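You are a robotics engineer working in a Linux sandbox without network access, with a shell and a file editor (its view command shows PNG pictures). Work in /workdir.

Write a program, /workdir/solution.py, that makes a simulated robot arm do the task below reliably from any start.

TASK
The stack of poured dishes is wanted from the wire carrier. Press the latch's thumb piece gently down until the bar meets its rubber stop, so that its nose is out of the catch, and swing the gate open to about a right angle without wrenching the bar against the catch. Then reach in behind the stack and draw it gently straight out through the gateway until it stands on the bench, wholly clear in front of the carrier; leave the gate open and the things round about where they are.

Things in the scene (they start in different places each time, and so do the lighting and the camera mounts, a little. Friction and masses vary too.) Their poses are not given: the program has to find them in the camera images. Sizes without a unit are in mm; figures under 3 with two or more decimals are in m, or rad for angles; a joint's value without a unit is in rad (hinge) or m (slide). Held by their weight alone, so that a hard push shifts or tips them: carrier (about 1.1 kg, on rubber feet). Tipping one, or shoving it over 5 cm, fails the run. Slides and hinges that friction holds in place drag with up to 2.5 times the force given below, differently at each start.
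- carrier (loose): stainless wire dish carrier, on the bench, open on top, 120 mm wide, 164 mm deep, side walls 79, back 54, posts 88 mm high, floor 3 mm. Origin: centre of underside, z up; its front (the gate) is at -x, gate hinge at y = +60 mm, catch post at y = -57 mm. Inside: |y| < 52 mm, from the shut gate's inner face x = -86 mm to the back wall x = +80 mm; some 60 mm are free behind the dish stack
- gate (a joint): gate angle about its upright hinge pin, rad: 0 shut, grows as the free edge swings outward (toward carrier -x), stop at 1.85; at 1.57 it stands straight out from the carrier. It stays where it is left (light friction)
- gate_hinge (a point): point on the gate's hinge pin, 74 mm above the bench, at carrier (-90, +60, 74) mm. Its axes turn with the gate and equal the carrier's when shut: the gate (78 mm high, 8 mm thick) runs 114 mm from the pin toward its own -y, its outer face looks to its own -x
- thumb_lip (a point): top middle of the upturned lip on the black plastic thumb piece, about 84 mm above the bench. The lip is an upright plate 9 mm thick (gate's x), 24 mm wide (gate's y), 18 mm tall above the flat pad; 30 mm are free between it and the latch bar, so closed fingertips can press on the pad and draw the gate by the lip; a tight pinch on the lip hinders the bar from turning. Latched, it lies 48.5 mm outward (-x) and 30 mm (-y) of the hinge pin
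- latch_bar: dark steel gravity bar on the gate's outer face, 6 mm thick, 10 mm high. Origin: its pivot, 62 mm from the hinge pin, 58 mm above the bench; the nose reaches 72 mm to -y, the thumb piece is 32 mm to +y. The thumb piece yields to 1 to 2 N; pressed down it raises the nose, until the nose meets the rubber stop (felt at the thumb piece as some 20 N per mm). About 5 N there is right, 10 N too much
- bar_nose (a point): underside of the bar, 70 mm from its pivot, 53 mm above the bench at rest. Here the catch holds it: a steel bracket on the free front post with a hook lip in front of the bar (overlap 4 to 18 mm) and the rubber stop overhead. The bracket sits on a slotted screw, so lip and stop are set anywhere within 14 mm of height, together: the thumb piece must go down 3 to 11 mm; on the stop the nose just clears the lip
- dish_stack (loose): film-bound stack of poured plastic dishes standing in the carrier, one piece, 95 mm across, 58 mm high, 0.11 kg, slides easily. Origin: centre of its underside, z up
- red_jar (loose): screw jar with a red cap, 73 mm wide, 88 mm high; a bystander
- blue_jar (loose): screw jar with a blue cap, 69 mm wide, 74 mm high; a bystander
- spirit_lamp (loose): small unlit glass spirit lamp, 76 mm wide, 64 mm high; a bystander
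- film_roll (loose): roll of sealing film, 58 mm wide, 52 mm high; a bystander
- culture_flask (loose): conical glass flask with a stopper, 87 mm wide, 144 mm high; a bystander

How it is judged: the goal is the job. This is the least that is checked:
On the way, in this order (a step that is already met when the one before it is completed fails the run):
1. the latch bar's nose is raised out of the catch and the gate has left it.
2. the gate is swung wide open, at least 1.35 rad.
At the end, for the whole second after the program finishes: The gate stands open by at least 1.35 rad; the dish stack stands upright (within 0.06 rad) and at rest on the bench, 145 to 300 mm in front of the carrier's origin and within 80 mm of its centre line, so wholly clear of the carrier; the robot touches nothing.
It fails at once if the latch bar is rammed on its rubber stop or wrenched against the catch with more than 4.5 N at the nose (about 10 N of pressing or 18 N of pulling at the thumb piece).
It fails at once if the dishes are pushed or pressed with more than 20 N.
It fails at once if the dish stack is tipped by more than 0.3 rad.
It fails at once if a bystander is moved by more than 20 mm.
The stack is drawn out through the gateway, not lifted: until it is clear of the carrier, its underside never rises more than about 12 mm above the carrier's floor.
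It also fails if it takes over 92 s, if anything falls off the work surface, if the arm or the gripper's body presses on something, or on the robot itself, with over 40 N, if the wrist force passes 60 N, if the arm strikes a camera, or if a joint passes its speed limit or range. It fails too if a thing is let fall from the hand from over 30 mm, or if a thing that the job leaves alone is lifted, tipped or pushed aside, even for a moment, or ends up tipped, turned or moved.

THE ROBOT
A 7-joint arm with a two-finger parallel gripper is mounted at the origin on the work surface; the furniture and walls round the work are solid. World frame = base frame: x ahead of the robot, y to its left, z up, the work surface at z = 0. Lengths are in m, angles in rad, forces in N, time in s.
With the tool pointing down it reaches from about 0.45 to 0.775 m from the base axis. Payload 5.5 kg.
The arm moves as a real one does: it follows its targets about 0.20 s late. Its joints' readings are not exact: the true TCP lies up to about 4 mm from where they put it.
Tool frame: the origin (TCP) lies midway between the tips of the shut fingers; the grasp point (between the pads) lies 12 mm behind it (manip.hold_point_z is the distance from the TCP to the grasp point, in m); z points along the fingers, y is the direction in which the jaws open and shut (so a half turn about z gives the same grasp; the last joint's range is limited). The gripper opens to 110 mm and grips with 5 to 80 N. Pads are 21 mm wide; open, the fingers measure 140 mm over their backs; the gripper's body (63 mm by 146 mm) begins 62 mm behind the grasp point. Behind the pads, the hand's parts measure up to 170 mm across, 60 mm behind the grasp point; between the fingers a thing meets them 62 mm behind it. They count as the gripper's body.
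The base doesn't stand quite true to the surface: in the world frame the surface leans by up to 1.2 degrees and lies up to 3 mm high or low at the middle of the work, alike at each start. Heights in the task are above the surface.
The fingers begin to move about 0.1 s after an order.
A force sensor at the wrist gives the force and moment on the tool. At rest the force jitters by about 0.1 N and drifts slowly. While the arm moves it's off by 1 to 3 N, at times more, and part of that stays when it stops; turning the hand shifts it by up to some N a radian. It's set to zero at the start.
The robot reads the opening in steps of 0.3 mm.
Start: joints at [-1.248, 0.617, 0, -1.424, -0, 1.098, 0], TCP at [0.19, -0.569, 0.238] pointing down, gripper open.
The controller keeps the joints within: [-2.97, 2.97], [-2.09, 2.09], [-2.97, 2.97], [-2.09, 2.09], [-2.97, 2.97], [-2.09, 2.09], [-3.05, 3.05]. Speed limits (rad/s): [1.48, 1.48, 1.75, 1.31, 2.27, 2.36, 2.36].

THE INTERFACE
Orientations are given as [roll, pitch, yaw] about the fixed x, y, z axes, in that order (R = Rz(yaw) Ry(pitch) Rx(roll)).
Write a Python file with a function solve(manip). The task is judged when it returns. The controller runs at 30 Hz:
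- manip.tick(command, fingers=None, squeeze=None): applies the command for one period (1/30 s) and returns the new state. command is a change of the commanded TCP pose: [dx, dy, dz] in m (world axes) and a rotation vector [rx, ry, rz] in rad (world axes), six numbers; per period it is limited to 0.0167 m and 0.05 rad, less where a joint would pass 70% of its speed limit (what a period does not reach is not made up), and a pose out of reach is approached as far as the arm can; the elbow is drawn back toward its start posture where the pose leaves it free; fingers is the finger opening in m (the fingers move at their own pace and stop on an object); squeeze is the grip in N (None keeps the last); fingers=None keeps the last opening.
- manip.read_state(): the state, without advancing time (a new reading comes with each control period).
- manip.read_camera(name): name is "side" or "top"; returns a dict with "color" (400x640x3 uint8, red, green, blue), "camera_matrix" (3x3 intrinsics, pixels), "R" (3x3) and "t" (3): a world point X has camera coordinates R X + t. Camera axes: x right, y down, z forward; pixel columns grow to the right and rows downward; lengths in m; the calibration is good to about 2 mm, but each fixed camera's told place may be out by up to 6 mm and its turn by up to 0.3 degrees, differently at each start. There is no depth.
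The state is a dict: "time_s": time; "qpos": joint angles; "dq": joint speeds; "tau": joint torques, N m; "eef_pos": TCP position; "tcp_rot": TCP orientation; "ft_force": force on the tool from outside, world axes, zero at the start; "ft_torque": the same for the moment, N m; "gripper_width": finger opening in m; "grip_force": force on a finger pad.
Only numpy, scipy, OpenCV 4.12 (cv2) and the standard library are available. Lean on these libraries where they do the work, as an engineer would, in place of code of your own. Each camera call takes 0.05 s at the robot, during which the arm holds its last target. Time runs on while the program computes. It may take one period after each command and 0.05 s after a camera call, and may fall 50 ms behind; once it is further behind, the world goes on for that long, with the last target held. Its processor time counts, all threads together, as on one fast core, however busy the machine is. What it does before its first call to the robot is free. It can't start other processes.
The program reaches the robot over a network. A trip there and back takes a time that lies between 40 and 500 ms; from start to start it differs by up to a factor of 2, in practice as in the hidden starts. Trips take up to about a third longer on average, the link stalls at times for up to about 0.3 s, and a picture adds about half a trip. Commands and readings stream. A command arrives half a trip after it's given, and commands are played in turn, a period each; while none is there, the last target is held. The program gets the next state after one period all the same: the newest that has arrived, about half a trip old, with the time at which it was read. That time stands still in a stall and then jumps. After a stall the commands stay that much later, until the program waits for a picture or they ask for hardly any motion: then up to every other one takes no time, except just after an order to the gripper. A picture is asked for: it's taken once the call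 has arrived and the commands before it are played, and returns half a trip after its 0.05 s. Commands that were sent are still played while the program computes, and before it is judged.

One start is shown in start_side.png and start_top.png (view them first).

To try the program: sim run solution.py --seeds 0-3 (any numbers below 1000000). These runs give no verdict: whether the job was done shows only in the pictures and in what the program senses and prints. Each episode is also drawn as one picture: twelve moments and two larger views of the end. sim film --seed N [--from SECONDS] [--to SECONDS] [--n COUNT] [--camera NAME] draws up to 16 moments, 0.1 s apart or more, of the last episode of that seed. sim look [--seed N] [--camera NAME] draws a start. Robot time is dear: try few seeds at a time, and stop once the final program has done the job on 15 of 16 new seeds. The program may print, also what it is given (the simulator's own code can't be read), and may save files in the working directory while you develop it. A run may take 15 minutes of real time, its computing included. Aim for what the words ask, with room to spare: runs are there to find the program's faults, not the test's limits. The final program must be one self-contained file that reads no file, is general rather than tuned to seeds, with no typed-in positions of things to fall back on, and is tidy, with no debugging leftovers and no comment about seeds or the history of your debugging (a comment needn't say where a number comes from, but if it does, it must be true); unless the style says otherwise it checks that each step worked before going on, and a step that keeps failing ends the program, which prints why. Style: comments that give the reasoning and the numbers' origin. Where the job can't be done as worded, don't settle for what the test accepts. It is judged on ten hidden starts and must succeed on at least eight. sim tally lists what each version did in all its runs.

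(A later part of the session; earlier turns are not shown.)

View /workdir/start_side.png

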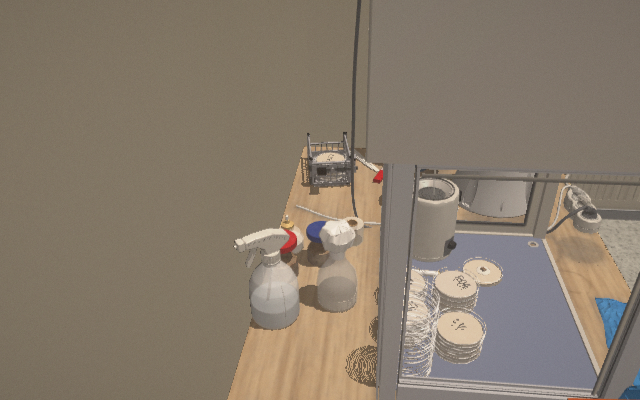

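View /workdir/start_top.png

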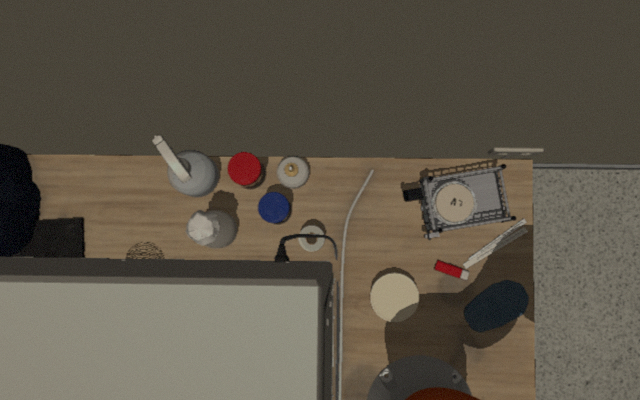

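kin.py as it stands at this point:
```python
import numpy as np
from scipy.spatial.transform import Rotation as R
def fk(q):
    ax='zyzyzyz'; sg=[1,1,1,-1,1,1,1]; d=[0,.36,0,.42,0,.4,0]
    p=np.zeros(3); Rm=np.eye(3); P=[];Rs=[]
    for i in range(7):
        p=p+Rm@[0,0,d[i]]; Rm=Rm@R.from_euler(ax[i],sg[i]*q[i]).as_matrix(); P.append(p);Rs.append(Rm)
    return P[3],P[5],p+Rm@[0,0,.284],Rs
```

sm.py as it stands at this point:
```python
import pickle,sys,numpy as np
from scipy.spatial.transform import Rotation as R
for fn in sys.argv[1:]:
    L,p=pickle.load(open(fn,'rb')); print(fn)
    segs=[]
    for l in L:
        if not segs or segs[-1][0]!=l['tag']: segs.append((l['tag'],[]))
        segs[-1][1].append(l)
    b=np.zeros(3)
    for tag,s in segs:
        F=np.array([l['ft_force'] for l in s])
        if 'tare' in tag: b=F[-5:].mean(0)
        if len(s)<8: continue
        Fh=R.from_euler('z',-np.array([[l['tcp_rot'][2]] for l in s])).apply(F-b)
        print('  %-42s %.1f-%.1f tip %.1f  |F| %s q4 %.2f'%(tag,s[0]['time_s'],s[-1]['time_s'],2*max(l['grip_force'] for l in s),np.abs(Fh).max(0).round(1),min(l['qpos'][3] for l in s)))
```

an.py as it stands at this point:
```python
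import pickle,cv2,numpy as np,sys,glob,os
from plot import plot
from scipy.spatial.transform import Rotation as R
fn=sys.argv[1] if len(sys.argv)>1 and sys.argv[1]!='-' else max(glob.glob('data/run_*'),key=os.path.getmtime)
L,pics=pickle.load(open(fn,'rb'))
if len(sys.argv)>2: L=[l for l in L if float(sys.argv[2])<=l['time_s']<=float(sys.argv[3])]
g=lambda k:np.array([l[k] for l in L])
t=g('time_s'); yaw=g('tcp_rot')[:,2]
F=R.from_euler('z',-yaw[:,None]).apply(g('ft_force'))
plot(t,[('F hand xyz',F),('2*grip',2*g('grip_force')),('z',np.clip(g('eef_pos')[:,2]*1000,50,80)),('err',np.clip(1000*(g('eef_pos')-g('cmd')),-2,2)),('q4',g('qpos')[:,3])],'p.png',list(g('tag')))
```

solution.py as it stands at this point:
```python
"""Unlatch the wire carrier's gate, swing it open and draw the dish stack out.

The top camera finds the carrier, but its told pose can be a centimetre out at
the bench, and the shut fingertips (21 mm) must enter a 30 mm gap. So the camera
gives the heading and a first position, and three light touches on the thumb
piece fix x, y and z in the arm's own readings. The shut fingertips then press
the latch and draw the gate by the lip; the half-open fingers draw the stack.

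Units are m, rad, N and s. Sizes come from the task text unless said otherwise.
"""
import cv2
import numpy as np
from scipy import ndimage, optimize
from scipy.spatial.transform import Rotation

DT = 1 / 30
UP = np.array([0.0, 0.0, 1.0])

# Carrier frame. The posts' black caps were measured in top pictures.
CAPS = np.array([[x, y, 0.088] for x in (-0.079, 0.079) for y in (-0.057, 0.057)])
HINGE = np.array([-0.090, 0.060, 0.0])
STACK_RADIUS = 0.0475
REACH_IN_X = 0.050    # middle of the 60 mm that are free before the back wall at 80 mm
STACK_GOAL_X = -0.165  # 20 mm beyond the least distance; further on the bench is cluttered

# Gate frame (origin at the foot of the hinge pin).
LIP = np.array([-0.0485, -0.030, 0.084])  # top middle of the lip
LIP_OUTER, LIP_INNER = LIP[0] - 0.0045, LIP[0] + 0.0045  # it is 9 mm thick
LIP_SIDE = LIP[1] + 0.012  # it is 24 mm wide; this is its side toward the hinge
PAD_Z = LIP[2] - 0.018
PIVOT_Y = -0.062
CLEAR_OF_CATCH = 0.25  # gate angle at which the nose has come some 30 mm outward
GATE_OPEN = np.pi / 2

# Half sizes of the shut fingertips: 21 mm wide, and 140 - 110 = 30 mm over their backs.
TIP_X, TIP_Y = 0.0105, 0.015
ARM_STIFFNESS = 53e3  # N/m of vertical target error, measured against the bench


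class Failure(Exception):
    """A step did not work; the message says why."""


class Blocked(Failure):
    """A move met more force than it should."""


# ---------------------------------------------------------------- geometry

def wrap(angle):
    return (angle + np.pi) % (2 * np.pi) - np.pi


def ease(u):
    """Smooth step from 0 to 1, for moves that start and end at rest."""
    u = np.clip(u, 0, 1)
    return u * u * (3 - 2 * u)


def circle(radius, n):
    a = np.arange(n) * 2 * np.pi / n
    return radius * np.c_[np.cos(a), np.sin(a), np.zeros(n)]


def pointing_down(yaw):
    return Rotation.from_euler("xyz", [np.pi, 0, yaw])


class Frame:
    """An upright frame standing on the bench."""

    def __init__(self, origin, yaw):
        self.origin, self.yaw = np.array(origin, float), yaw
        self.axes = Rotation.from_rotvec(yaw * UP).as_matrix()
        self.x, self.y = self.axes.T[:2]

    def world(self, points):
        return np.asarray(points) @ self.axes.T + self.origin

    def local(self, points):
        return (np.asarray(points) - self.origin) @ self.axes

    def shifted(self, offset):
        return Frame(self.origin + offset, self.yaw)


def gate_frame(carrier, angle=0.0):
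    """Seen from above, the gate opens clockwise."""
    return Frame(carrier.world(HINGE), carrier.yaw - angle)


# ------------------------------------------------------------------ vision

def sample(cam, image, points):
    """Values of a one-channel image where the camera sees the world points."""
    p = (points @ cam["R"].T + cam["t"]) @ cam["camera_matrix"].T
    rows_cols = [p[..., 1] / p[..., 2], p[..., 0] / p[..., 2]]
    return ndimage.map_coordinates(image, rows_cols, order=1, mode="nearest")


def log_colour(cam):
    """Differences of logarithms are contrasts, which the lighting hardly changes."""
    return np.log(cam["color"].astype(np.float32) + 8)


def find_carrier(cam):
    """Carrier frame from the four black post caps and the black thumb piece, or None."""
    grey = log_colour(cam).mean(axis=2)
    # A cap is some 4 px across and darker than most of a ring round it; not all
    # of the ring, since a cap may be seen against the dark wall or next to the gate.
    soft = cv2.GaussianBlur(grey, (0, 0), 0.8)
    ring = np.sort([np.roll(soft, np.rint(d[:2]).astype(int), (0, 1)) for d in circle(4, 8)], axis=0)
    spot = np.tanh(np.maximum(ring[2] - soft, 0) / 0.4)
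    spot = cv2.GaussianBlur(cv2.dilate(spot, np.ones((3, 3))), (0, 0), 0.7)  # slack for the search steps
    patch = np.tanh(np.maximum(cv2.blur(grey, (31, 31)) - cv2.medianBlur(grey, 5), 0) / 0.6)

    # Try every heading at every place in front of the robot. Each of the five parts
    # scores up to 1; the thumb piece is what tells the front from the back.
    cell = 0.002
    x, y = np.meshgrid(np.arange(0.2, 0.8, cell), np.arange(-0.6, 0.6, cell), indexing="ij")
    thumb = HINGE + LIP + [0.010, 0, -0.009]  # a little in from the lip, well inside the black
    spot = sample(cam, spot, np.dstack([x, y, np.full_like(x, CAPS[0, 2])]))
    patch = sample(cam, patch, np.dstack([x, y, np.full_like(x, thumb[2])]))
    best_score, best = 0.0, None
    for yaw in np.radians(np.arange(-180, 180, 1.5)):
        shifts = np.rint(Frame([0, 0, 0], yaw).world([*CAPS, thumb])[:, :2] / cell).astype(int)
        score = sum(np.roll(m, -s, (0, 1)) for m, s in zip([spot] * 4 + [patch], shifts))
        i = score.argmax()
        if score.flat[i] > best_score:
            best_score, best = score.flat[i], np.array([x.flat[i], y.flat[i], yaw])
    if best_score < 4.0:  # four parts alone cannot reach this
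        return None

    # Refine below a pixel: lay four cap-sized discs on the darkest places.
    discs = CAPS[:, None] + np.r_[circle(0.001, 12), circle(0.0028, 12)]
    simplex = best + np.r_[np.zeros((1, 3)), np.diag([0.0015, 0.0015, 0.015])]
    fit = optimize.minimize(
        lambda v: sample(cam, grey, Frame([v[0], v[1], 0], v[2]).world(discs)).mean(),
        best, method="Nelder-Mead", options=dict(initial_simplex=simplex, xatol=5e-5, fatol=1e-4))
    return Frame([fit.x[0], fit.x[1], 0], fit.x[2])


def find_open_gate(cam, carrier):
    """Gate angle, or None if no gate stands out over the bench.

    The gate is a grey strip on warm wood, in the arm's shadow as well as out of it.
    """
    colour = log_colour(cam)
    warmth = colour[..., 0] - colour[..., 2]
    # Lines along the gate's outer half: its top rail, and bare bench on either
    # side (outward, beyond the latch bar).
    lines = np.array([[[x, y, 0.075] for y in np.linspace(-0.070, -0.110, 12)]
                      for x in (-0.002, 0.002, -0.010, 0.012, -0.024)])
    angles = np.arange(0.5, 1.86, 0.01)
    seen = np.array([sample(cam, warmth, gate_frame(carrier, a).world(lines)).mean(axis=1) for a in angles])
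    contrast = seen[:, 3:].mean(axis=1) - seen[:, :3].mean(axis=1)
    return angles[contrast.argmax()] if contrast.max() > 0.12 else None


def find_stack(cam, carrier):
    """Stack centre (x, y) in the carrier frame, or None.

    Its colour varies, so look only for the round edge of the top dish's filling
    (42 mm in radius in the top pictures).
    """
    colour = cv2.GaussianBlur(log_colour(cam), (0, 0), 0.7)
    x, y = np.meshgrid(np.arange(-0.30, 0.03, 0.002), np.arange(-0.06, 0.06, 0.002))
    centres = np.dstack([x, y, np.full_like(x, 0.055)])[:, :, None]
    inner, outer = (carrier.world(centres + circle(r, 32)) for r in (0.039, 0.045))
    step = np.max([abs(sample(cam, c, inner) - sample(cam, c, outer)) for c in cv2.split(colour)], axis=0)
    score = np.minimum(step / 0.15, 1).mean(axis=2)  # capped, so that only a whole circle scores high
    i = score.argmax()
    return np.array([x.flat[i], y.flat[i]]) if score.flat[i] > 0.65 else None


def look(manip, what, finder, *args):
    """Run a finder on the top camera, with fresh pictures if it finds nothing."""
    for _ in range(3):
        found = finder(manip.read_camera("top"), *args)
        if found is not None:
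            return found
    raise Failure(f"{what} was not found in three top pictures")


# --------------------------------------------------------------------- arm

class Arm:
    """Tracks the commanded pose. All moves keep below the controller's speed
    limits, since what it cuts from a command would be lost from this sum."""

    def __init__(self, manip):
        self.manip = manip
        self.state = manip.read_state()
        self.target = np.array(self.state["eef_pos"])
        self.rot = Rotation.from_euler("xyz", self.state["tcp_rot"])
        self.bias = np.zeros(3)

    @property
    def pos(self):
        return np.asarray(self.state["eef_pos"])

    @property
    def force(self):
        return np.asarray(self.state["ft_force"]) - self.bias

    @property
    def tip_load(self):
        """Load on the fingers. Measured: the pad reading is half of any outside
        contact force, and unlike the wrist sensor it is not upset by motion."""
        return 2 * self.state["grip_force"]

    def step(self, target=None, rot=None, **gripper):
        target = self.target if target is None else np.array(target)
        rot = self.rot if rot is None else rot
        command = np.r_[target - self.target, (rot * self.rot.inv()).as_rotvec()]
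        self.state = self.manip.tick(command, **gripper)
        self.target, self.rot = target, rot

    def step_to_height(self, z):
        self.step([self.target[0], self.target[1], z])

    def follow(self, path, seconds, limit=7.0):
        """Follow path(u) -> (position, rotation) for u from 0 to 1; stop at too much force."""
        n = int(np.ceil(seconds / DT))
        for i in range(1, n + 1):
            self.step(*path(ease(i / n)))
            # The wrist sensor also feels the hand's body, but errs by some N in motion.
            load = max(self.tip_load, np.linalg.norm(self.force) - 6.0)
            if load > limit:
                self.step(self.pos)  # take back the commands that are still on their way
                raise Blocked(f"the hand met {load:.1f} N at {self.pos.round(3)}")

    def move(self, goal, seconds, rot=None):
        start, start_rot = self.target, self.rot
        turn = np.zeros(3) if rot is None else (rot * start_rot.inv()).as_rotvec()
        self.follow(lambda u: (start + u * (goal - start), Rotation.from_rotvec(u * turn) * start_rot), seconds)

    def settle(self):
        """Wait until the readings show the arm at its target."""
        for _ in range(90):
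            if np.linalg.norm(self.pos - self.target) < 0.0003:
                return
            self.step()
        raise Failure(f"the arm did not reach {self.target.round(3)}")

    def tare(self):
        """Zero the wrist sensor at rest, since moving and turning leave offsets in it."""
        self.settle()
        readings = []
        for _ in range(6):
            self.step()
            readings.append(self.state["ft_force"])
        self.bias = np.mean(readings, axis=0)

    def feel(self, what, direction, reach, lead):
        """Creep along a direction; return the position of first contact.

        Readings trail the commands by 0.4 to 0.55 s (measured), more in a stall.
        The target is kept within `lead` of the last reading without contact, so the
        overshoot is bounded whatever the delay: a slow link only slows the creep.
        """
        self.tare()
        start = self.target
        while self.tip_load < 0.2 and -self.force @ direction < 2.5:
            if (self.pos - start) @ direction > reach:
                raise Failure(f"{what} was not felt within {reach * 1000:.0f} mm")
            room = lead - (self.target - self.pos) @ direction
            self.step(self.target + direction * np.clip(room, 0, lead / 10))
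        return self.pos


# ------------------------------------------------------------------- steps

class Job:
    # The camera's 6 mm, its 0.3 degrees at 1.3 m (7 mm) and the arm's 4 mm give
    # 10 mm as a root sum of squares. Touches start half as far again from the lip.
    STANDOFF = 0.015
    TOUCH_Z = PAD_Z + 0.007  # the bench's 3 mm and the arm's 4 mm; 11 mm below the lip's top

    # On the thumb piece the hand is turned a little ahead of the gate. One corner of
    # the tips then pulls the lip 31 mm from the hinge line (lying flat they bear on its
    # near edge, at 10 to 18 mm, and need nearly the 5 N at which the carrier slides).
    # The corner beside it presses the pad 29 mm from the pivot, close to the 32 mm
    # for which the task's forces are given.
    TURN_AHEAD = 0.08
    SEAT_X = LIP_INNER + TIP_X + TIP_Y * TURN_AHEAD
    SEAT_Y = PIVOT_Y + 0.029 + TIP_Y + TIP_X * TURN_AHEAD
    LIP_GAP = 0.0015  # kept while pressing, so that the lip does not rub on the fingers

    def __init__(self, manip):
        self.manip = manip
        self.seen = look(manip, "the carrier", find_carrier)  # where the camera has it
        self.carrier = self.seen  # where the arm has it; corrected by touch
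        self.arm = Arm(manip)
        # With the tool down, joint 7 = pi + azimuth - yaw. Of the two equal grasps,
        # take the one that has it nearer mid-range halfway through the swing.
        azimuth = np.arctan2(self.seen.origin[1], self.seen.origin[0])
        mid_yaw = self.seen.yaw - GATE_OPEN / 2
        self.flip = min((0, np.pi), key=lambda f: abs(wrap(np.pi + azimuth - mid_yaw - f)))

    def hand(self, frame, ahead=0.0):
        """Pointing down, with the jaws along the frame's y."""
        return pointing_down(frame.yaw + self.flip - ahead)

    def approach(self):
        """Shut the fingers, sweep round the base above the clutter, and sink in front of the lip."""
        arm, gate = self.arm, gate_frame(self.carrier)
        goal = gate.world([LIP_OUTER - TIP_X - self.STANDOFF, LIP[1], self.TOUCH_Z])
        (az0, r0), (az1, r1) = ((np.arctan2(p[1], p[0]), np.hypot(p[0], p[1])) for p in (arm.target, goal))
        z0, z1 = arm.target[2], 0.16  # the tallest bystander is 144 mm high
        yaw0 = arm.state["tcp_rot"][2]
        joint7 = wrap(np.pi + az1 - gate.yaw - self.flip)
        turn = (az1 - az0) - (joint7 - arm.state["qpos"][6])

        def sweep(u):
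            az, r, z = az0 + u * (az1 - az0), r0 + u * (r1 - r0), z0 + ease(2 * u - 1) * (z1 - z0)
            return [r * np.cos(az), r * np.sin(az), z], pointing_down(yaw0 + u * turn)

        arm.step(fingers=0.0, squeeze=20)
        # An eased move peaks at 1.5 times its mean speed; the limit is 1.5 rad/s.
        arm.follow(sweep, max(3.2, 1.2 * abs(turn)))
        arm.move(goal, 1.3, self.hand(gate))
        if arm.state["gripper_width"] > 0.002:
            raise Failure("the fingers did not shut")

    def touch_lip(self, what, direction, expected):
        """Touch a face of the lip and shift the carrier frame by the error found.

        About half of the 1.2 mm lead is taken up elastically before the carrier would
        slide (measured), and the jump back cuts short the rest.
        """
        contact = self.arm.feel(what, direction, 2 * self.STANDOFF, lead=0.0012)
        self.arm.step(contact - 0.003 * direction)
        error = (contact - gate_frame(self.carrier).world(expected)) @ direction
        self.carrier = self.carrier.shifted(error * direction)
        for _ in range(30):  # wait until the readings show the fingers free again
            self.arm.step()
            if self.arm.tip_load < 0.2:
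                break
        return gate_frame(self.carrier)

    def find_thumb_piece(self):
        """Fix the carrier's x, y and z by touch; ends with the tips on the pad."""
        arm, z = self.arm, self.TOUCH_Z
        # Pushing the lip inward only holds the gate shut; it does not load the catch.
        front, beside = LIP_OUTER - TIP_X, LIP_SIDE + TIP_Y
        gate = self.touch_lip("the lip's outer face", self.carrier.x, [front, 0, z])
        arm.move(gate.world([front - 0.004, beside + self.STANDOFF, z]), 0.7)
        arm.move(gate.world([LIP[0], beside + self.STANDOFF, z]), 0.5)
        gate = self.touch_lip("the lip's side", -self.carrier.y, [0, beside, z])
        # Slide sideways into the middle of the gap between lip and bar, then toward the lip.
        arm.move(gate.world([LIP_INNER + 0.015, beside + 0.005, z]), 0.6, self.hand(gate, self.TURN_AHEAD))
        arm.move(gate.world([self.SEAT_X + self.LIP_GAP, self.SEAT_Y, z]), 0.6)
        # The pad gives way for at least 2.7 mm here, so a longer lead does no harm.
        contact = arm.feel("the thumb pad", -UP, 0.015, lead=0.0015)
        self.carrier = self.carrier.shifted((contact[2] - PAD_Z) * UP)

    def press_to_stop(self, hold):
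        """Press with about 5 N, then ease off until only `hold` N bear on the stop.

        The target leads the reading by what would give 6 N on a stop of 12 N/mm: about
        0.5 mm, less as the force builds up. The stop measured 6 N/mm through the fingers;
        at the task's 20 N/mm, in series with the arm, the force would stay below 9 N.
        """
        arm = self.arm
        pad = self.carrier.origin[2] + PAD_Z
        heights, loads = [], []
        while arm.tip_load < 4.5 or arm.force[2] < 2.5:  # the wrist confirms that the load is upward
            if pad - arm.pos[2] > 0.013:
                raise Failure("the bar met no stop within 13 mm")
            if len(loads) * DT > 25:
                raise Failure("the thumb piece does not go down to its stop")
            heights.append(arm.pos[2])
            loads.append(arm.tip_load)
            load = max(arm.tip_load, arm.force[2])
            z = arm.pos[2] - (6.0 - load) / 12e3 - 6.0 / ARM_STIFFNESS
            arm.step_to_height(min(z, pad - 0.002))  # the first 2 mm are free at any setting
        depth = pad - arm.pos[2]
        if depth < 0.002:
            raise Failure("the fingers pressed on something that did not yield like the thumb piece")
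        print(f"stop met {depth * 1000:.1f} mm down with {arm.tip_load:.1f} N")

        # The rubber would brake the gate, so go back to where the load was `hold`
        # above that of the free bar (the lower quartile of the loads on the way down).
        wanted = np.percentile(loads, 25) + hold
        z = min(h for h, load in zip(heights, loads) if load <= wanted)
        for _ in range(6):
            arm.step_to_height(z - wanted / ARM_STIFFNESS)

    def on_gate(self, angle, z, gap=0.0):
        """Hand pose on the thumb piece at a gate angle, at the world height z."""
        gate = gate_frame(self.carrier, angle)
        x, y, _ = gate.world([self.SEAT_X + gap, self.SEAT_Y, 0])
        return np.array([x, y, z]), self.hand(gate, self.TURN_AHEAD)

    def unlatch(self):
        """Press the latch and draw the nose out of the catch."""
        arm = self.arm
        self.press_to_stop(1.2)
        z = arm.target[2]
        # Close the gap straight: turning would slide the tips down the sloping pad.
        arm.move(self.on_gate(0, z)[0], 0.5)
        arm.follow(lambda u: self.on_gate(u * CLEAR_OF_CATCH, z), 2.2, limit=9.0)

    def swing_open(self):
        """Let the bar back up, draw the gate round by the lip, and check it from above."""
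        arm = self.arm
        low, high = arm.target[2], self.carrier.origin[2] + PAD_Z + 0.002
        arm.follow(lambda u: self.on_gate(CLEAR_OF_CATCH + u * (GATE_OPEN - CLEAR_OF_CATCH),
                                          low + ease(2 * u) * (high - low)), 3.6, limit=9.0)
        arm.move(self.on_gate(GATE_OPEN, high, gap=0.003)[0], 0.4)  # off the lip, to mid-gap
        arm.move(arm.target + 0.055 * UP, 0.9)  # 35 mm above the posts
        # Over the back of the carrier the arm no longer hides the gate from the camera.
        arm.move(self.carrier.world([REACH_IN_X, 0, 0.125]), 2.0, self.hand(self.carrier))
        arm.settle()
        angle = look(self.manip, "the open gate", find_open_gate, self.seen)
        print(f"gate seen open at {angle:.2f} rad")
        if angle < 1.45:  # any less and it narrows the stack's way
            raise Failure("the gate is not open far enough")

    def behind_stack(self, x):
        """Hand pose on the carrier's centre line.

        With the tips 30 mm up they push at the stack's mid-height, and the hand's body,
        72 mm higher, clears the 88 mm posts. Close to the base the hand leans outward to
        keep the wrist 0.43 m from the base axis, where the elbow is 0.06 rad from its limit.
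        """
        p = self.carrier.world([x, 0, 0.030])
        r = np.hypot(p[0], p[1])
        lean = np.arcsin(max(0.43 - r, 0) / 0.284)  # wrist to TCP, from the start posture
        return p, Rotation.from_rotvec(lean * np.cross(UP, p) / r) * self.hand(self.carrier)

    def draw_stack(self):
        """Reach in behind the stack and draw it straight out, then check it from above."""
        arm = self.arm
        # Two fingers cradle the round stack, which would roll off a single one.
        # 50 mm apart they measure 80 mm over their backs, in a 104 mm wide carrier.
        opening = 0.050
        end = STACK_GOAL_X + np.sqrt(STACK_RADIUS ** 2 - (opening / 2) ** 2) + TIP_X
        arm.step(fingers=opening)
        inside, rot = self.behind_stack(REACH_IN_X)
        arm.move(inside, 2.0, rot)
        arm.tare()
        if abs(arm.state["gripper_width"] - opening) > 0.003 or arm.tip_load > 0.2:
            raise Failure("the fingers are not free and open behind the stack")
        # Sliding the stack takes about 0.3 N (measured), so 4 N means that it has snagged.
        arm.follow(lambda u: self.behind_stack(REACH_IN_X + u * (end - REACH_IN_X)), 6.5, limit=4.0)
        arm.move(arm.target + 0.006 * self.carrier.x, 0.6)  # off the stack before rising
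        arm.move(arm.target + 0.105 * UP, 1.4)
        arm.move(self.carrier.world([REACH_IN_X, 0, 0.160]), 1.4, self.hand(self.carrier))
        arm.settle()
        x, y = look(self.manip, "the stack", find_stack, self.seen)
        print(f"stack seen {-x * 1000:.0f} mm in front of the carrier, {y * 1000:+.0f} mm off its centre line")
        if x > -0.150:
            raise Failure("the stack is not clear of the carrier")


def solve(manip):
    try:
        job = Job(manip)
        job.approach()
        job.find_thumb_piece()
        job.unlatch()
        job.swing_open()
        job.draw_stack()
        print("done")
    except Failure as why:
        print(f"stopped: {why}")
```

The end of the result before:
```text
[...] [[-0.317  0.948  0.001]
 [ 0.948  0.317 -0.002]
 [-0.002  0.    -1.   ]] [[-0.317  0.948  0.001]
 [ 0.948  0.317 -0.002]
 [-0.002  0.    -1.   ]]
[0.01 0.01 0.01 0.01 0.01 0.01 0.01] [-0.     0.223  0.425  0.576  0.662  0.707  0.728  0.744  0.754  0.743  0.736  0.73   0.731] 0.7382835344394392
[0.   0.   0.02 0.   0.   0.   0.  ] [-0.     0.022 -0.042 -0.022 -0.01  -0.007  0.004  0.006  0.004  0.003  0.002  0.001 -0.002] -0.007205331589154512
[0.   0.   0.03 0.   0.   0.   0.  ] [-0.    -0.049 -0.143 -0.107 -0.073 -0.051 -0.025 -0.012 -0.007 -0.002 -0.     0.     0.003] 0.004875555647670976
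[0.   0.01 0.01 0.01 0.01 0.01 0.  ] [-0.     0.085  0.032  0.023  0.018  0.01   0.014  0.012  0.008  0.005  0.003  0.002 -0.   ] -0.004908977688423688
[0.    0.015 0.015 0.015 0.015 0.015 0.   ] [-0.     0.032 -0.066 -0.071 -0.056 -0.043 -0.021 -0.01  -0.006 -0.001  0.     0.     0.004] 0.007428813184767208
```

```bash
cd /workdir; python3 - <<'E'
s=open('solution.py').read()

# generic creep
a=s.index('    def feel(self'); b=s.index('# ------------------------------------------------------------------- steps')
s=s[:a]+'''    def creep(self, direction, reach, lead, touched):
        """Creep along a direction until touched(); False if the reach is used up first.

        Readings trail the commands by 0.4 to 0.55 s (measured), more in a stall.
        The target is kept within `lead` of the last reading without contact, so the
        overshoot is bounded whatever the delay: a slow link only slows the creep.
        """
        start = self.target
        for _ in range(round(20 / DT)):
            if touched():
                return True
            if (self.pos - start) @ direction > reach:
                return False
            room = lead - (self.target - self.pos) @ direction
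            self.step(self.target + direction * np.clip(room, 0, lead / 10))
        raise Failure("the arm made no headway in 20 s")

    def feel(self, what, direction, reach, lead):
        """From free space, return the position of first contact along a direction."""
        self.tare()
        if not self.creep(direction, reach, lead, lambda: self.tip_load > 0.2 or -self.force @ direction > 2.5):
            raise Failure(f"{what} was not felt within {reach * 1000:.0f} mm")
        return self.pos


'''+s[b:]

s=s.replace('''class Frame:
''','''def leaning(angle, toward):
    """The turn about the TCP that moves the wrist along the level unit vector `toward`."""
    return Rotation.from_rotvec(angle * np.cross(UP, toward))


class Frame:
''')
s=s.replace('''    def approach(self):''','''    def within_reach(self, point):
        """Hand pose at a point in the carrier frame, square to the carrier's x.

        Close to the base the hand leans outward, along the carrier's y, to keep the
        wrist 0.435 m from the base axis, where the elbow is 0.07 rad from its limit.
        """
        p = self.carrier.world(point)
        r = np.hypot(p[0], p[1])
        outward = self.carrier.y @ p / r
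        lean = max(0.435 - r, 0) / (WRIST_TO_TCP * outward)
        return p, leaning(np.clip(lean, -0.15, 0.15), self.carrier.y) * self.hand(self.carrier)

    def approach(self):''')
s=s.replace('''ARM_STIFFNESS =''','''WRIST_TO_TCP = 0.284  # from the start posture and the arm's link lengths
ARM_STIFFNESS =''')
s=s.replace('''        arm, gate = self.arm, gate_frame(self.carrier)
        goal = gate.world([LIP_OUTER - TIP_X - self.STANDOFF, LIP[1], self.TOUCH_Z])
''','''        arm = self.arm
        goal, rot = self.within_reach(HINGE + [LIP_OUTER - TIP_X - self.STANDOFF, LIP[1], self.TOUCH_Z])
''')
s=s.replace("wrap(np.pi + az1 - gate.yaw - self.flip)","wrap(np.pi + az1 - self.carrier.yaw - self.flip)")
s=s.replace("arm.move(goal, 1.3, self.hand(gate))","arm.move(goal, 1.3, rot)")
s=s.replace("beside + self.STANDOFF, z]), 0.7)","beside + self.STANDOFF, z]), 0.8, self.hand(gate))")
s=s.replace("LIP_GAP = 0.0015","LIP_GAP = 0.002")

a=s.index('    def on_gate('); b=s.index('    def draw_stack(')
s=s[:a]+'''    def on_gate(self, angle, seat):
        """Hand pose that keeps the TCP at `seat`, in the gate frame, at a gate angle."""
        gate = gate_frame(self.carrier, angle)
        return gate.world(seat), self.hand(gate, self.TURN_AHEAD)

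    def unlatch(self):
        """Press the latch and draw the nose out of the catch."""
        arm, gate = self.arm, gate_frame(self.carrier)
        self.press_to_stop(1.2)
        # Close up to the lip in a straight line (turning would slide the tips down the
        # sloping pad) and by feel: the grippy tips wedge on the lip if they overshoot.
        arm.wait(0.5)
        held, z = arm.tip_load, arm.target[2]
        arm.creep(-gate.x, self.LIP_GAP, 0.0006, lambda: arm.tip_load > held + 0.7)
        seat = gate.local([arm.pos[0], arm.pos[1], z])
        # For the same reason the path spirals inward by 1% (0.5 mm), which outweighs
        # the error in the hinge's place.
        arm.follow(lambda u: self.on_gate(u * CLEAR_OF_CATCH, seat * [1 - 0.01 * u, 1 - 0.01 * u, 1]), 2.0, limit=9.0)

    def swing_open(self):
        """Let the bar back up, draw the gate round by the lip, and check it from above.

        As the hand turns, the controller swings the elbow to the robot's left, where the
        flow cabinet stands close by. Leaning the wrist to the right holds it back, and
        so does a slow swing, during which the elbow is drawn back to its start posture.
        """
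        arm = self.arm
        seat = gate_frame(self.carrier, CLEAR_OF_CATCH).local(arm.target)
        # Leaning dips one corner of the tips by up to 5 mm; it must stay off the pad.
        rise = (PAD_Z + 0.006 - seat[2]) * UP

        def swing(u):
            lifted = ease(1.6 * u)
            p, rot = self.on_gate(CLEAR_OF_CATCH + u * (GATE_OPEN - CLEAR_OF_CATCH), seat + lifted * rise)
            return p, leaning(LEAN * lifted, [0, -1, 0]) * rot

        arm.follow(swing, SWING_T)
        arm.move(arm.target + 0.003 * gate_frame(self.carrier, GATE_OPEN).x, 0.4)  # off the lip, to mid-gap
        arm.move(arm.target + 0.055 * UP, 0.9)  # well above the 88 mm posts
        # Over the back of the carrier the arm no longer hides the gate from the camera.
        arm.move(self.carrier.world([REACH_IN_X, 0, 0.125]), 2.0, self.hand(self.carrier))
        arm.settle()
        angle = look(self.manip, "the open gate", find_open_gate, self.seen)
        print(f"gate seen open at {angle:.2f} rad")
        if angle < 1.45:  # any less and it narrows the stack's way
            raise Failure("the gate is not open far enough")

'''+s[b:]
s=s.replace('''        arm.step(fingers=opening)
        inside, rot = self.behind_stack(REACH_IN_X)
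''','''        # With the tips 30 mm up they push at the stack's mid-height, and the hand's
        # body, 72 mm higher, clears the 88 mm posts.
        z = 0.030
        arm.step(fingers=opening)
        inside, rot = self.within_reach([REACH_IN_X, 0, z])
''')
s=s.replace("self.behind_stack(REACH_IN_X + u * (end - REACH_IN_X))","self.within_reach([REACH_IN_X + u * (end - REACH_IN_X), 0, z])")
s=s.replace('''    def step_to_height(''','''    def wait(self, seconds):
        for _ in range(round(seconds / DT)):
            self.step()

    def step_to_height(''')
s=s.replace("GATE_OPEN = np.pi / 2\n","GATE_OPEN = np.pi / 2\nLEAN, SWING_T = 0.25, 5.5\n")
open('solution.py','w').write(s)
E
cat > plan.py <<'E'
import numpy as np,sys,itertools,io,contextlib
from scipy.spatial.transform import Rotation as R
import solution as S, ik
from kin import fk
G=np.array([0,0,.02,0,0,0,0])
class M:
    def __init__(s): s.q=ik.Q0.copy(); _,_,s.p,Rs=fk(s.q); s.R=R.from_matrix(Rs[6]); s.w=.11; s.log=[]; s.tag=''
    def read_state(s): return dict(qpos=s.q,eef_pos=s.p,tcp_rot=s.R.as_euler('xyz'),ft_force=np.zeros(3),grip_force=0,gripper_width=s.w)
    def tick(s,c,fingers=None,squeeze=None):
        if fingers is not None: s.w=fingers
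        s.p=s.p+c[:3]; s.R=R.from_rotvec(c[3:])*s.R; q=ik.step(s.q,s.p,s.R.as_matrix(),G); e,w,_,_=fk(q)
        u=np.clip((.34-e[0])/(w[0]-e[0]),0,1)
        s.log.append((s.tag,e[1],(e+u*(w-e))[1],w[0],w[1],-q[3],abs(q[6]),(abs(q-s.q)*30/[1.48,1.48,1.75,1.31,2.27,2.36,2.36]).max(),np.linalg.norm(c[3:])/.05)); s.q=q; return s.read_state()
def run(x,y,yaw,T=7):
    m=M(); fr=S.Frame([x,y,0],np.radians(yaw))
    S.look=lambda m,w,f,*a: {S.find_carrier:fr,S.find_open_gate:1.57,S.find_stack:(-.165,0)}[f]
    def feel(a,what,d,reach,lead):
        a.move(a.target+d*(.007 if d[2] else .015),3 if d[2] else T); return a.pos
    S.Arm.feel=feel; S.Job.press_to_stop=lambda j,*h: j.arm.move(j.arm.target-[0,0,.006],6)
    j=S.Job(m)
    for st in ('approach','find_thumb_piece','unlatch','swing_open','draw_stack'):
        m.tag=st
        with contextlib.redirect_stdout(io.StringIO()): getattr(j,st)()
    A=np.array([l[1:] for l in m.log]); tg=[l[0][:5] for l in m.log]
    sw=np.array([t=='swing' for t in tg])
    print((x,y,yaw),' '.join('%s %.3f(%s)'%(n,A[:,i].max(),tg[A[:,i].argmax()]) for i,n in enumerate(['elbY','foreY','wrX','wrY','q4','q7','spd','rot'])),'swing elb %.3f'%A[sw,0].max())
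if __name__=='__main__':
  for L,T in ((0,3.6),(.2,5.5),(.25,5.5)):
    S.LEAN,S.SWING_T=L,T; print(L,T)
    for p in [(.483,-.041,-58.6),(.495,-.053,-74.7),(.46,-.035,-57),(.46,-.035,-82),(.515,-.035,-57),(.515,-.035,-82),(.46,-.125,-57)]: run(*p)
E
time python3 plan.py
```

```text
0 3.6
(0.483, -0.041, -58.6) elbY 0.112(swing) foreY 0.108(swing) wrX 0.509(draw_) wrY 0.131(find_) q4 2.018(appro) q7 2.283(draw_) spd 0.552(swing) rot 0.828(appro) swing elb 0.112
(0.495, -0.053, -74.7) elbY 0.098(swing) foreY 0.094(swing) wrX 0.556(swing) wrY 0.118(find_) q4 1.924(draw_) q7 2.034(draw_) spd 0.546(swing) rot 0.826(appro) swing elb 0.098
(0.46, -0.035, -57) elbY 0.116(swing) foreY 0.112(swing) wrX 0.487(draw_) wrY 0.136(find_) q4 2.066(appro) q7 2.306(draw_) spd 0.557(swing) rot 0.828(appro) swing elb 0.116
(0.46, -0.035, -82) elbY 0.104(swing) foreY 0.099(swing) wrX 0.536(swing) wrY 0.136(appro) q4 1.978(draw_) q7 1.894(draw_) spd 0.546(swing) rot 0.829(appro) swing elb 0.104
(0.515, -0.035, -57) elbY 0.114(swing) foreY 0.112(swing) wrX 0.542(draw_) wrY 0.136(find_) q4 1.954(draw_) q7 2.286(draw_) spd 0.548(swing) rot 0.828(appro) swing elb 0.114
(0.515, -0.035, -82) elbY 0.100(swing) foreY 0.098(swing) wrX 0.591(swing) wrY 0.136(appro) q4 1.815(draw_) q7 1.869(draw_) spd 0.539(swing) rot 0.829(appro) swing elb 0.100
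(0.46, -0.125, -57) elbY 0.069(swing) foreY 0.049(swing) wrX 0.487(draw_) wrY 0.056(appro) q4 2.113(appro) q7 2.494(swing) spd 0.552(swing) rot 0.825(swing) swing elb 0.069
0.2 5.5
(0.483, -0.041, -58.6) elbY 0.065(swing) foreY 0.084(find_) wrX 0.519(swing) wrY 0.131(find_) q4 2.018(appro) q7 2.288(draw_) spd 0.473(swing) rot 0.830(swing) swing elb 0.065
(0.495, -0.053, -74.7) elbY 0.057(swing) foreY 0.063(swing) wrX 0.556(swing) wrY 0.118(find_) q4 1.924(draw_) q7 2.039(draw_) spd 0.478(swing) rot 0.830(swing) swing elb 0.057
(0.46, -0.035, -57) elbY 0.068(swing) foreY 0.096(find_) wrX 0.495(swing) wrY 0.136(find_) q4 2.066(appro) q7 2.311(draw_) spd 0.471(swing) rot 0.830(swing) swing elb 0.068
(0.46, -0.035, -82) elbY 0.065(swing) foreY 0.077(find_) wrX 0.536(swing) wrY 0.136(appro) q4 1.978(draw_) q7 1.899(draw_) spd 0.473(swing) rot 0.830(swing) swing elb 0.065
(0.515, -0.035, -57) elbY 0.067(swing) foreY 0.081(find_) wrX 0.550(swing) wrY 0.136(find_) q4 1.954(draw_) q7 2.290(draw_) spd 0.475(swing) rot 0.830(swing) swing elb 0.067
(0.515, -0.035, -82) elbY 0.064(swing) foreY 0.070(swing) wrX 0.591(swing) wrY 0.136(appro) q4 1.815(draw_) q7 1.873(draw_) spd 0.478(swing) rot 0.830(swing) swing elb 0.064
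(0.46, -0.125, -57) elbY 0.022(find_) foreY 0.038(find_) wrX 0.495(swing) wrY 0.056(appro) q4 2.113(appro) q7 2.240(swing) spd 0.472(swing) rot 0.830(swing) swing elb 0.018
0.25 5.5
(0.483, -0.041, -58.6) elbY 0.064(swing) foreY 0.084(find_) wrX 0.522(swing) wrY 0.131(find_) q4 2.018(appro) q7 2.290(draw_) spd 0.455(swing) rot 0.832(swing) swing elb 0.064
(0.495, -0.053, -74.7) elbY 0.057(swing) foreY 0.063(swing) wrX 0.556(swing) wrY 0.118(find_) q4 1.924(draw_) q7 2.041(draw_) spd 0.463(swing) rot 0.832(swing) swing elb 0.057
(0.46, -0.035, -57) elbY 0.068(swing) foreY 0.096(find_) wrX 0.498(swing) wrY 0.136(find_) q4 2.066(appro) q7 2.312(draw_) spd 0.452(swing) rot 0.832(swing) swing elb 0.068
(0.46, -0.035, -82) elbY 0.065(swing) foreY 0.077(find_) wrX 0.536(swing) wrY 0.136(appro) q4 1.978(draw_) q7 1.901(draw_) spd 0.457(swing) rot 0.832(swing) swing elb 0.065
(0.515, -0.035, -57) elbY 0.067(swing) foreY 0.081(find_) wrX 0.553(swing) wrY 0.136(find_) q4 1.954(draw_) q7 2.292(draw_) spd 0.459(swing) rot 0.832(swing) swing elb 0.067
(0.515, -0.035, -82) elbY 0.064(swing) foreY 0.069(swing) wrX 0.591(swing) wrY 0.136(appro) q4 1.815(draw_) q7 1.875(draw_) spd 0.464(swing) rot 0.832(swing) swing elb 0.064
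(0.46, -0.125, -57) elbY 0.022(find_) foreY 0.038(find_) wrX 0.498(swing) wrY 0.056(appro) q4 2.113(appro) q7 2.175(swing) spd 0.455(swing) rot 0.832(swing) swing elb 0.017

real	1m33.769s
user	1m34.091s
sys	0m0.232s
```

```bash
cd /workdir; python3 - <<'E'
s=open('solution.py').read()
s=s.replace('''        def sweep(u):
            az, r, z = az0 + u * (az1 - az0), r0 + u * (r1 - r0), z0 + ease(2 * u - 1) * (z1 - z0)
            return [r * np.cos(az), r * np.sin(az), z], pointing_down(yaw0 + u * turn)
''','''        lean = (rot * self.hand(self.carrier).inv()).as_rotvec()

        def sweep(u):
            late = ease(2 * u - 1)
            az, r, z = az0 + u * (az1 - az0), r0 + u * (r1 - r0), z0 + late * (z1 - z0)
            return [r * np.cos(az), r * np.sin(az), z], Rotation.from_rotvec(late * lean) * pointing_down(yaw0 + u * turn)
''').replace('''["qpos"][6])

        lean''','''["qpos"][6])
        lean''')
s=s.replace("lifted = ease(1.6 * u)","lifted = ease(2.5 * u)").replace("LEAN, SWING_T = 0.25, 5.5","LEAN, SWING_T = 0.22, 6.0")
open('solution.py','w').write(s)
E
sed -i 's/((0,3.6),(.2,5.5),(.25,5.5))/((.22,6),)/' plan.py; python3 plan.py
cat >> sm.py <<'E'
    from kin import fk
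    print('  elbow y max %.3f'%max(fk(l['qpos'])[0][1] for l in L[::3]))
E
cat solution.py wrap.py > dev.py; sim run dev.py --seeds 1 | tee out.txt; python3 sm.py $(grep -o '/workdir/data/run.*pkl' out.txt); python3 an.py - 35 52
```

View /workdir/p.png

```text
0.22 6
(0.483, -0.041, -58.6) elbY 0.063(swing) foreY 0.084(find_) wrX 0.520(swing) wrY 0.131(find_) q4 2.018(appro) q7 2.289(draw_) spd 0.466(swing) rot 0.831(swing) swing elb 0.063
(0.495, -0.053, -74.7) elbY 0.056(swing) foreY 0.063(swing) wrX 0.556(swing) wrY 0.118(find_) q4 1.924(draw_) q7 2.040(draw_) spd 0.472(swing) rot 0.831(swing) swing elb 0.056
(0.46, -0.035, -57) elbY 0.067(swing) foreY 0.096(find_) wrX 0.496(swing) wrY 0.136(find_) q4 2.024(appro) q7 2.311(draw_) spd 0.463(swing) rot 0.831(swing) swing elb 0.067
(0.46, -0.035, -82) elbY 0.064(swing) foreY 0.077(find_) wrX 0.536(swing) wrY 0.136(appro) q4 1.978(draw_) q7 1.900(draw_) spd 0.466(swing) rot 0.831(swing) swing elb 0.064
(0.515, -0.035, -57) elbY 0.066(swing) foreY 0.081(find_) wrX 0.551(swing) wrY 0.136(find_) q4 1.954(draw_) q7 2.291(draw_) spd 0.468(swing) rot 0.831(swing) swing elb 0.066
(0.515, -0.035, -82) elbY 0.063(unlat) foreY 0.069(unlat) wrX 0.591(swing) wrY 0.136(appro) q4 1.815(draw_) q7 1.874(draw_) spd 0.473(swing) rot 0.831(swing) swing elb 0.063
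(0.46, -0.125, -57) elbY 0.021(find_) foreY 0.037(find_) wrX 0.496(swing) wrY 0.056(appro) q4 2.040(unlat) q7 2.213(swing) spd 0.465(swing) rot 0.831(swing) swing elb 0.016
seed 1: ran (66.58 s, 0.05 s of it while the program computed)
  peaks (forces smoothed over 0.04 s; joint_speed as a share of its limit): {'wrist_N': 5.15, 'joint_speed': 0.47}
  printed:
    stop met 7.5 mm down with 4.6 N
    gate seen open at 1.48 rad
    stack seen 162 mm in front of the carrier, -6 mm off its centre line
    done
    /workdir/data/run_197323.pkl
seed 1 drawn, picture: /workdir/pics/film_17_1.png
1 run
/workdir/data/run_197323.pkl
  approach/follow                            0.4-4.4 tip 0.0  |F| [2.3 2.4 2.8] q4 -1.98
  approach/move/follow                       4.4-5.7 tip 0.0  |F| [1.5 1.2 1.1] q4 -2.02
  find_thumb_piece/touch_lip/feel/tare       5.7-6.5 tip 0.0  |F| [0.7 0.8 0.9] q4 -2.02
  find_thumb_piece/touch_lip/feel/creep      6.5-15.7 tip 0.3  |F| [0.8 0.6 0.6] q4 -2.02
  find_thumb_piece/touch_lip                 15.7-16.0 tip 4.7  |F| [4.7 1.  1. ] q4 -2.00
  find_thumb_piece/move/follow               16.1-17.3 tip 0.0  |F| [0.8 1.1 0.8] q4 -2.00
  find_thumb_piece/touch_lip/feel/tare       17.4-18.1 tip 0.0  |F| [0.5 0.4 0.8] q4 -1.88
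  find_thumb_piece/touch_lip/feel/creep      18.2-25.6 tip 0.3  |F| [0.8 0.5 0.5] q4 -1.92
  find_thumb_piece/touch_lip                 25.6-25.9 tip 3.1  |F| [1.  3.5 0.6] q4 -1.92
  find_thumb_piece/move/follow               26.0-27.1 tip 0.0  |F| [1.  0.7 0.8] q4 -1.92
  find_thumb_piece/feel/tare/settle          27.2-27.7 tip 0.0  |F| [0.5 0.6 0.4] q4 -1.94
  find_thumb_piece/feel/creep                27.9-30.5 tip 0.4  |F| [0.4 0.5 0.5] q4 -1.94
  unlatch/press_to_stop                      30.5-37.1 tip 5.1  |F| [0.7 1.4 5.1] q4 -1.94
  unlatch/wait                               37.1-37.6 tip 5.2  |F| [0.5 1.  5.4] q4 -1.94
  unlatch/creep                              37.6-39.2 tip 2.9  |F| [2.8 1.3 2.1] q4 -1.94
  unlatch/follow                             39.2-41.2 tip 3.8  |F| [3.8 1.4 2.1] q4 -1.94
  swing_open/follow                          41.2-47.2 tip 1.4  |F| [2.1 1.7 1.7] q4 -1.92
  swing_open/move/follow                     47.2-50.5 tip 0.9  |F| [1.3 1.5 1.1] q4 -1.82
  swing_open/settle                          50.5-51.1 tip 0.0  |F| [0.8 0.6 0.6] q4 -1.77
  draw_stack/move/follow                     51.5-53.5 tip 0.0  |F| [0.9 0.9 0.7] q4 -1.77
  draw_stack/tare/settle                     53.5-54.0 tip 0.0  |F| [0.7 0.6 0.4] q4 -1.77
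  draw_stack/follow                          54.2-60.7 tip 0.6  |F| [0.8 0.9 1.1] q4 -2.02
  draw_stack/move/follow                     60.7-64.1 tip 0.4  |F| [1.3 0.9 1.4] q4 -2.02
  draw_stack/settle                          64.1-64.7 tip 0.0  |F| [0.9 1.  0.6] q4 -1.82
  elbow y max 0.059
```

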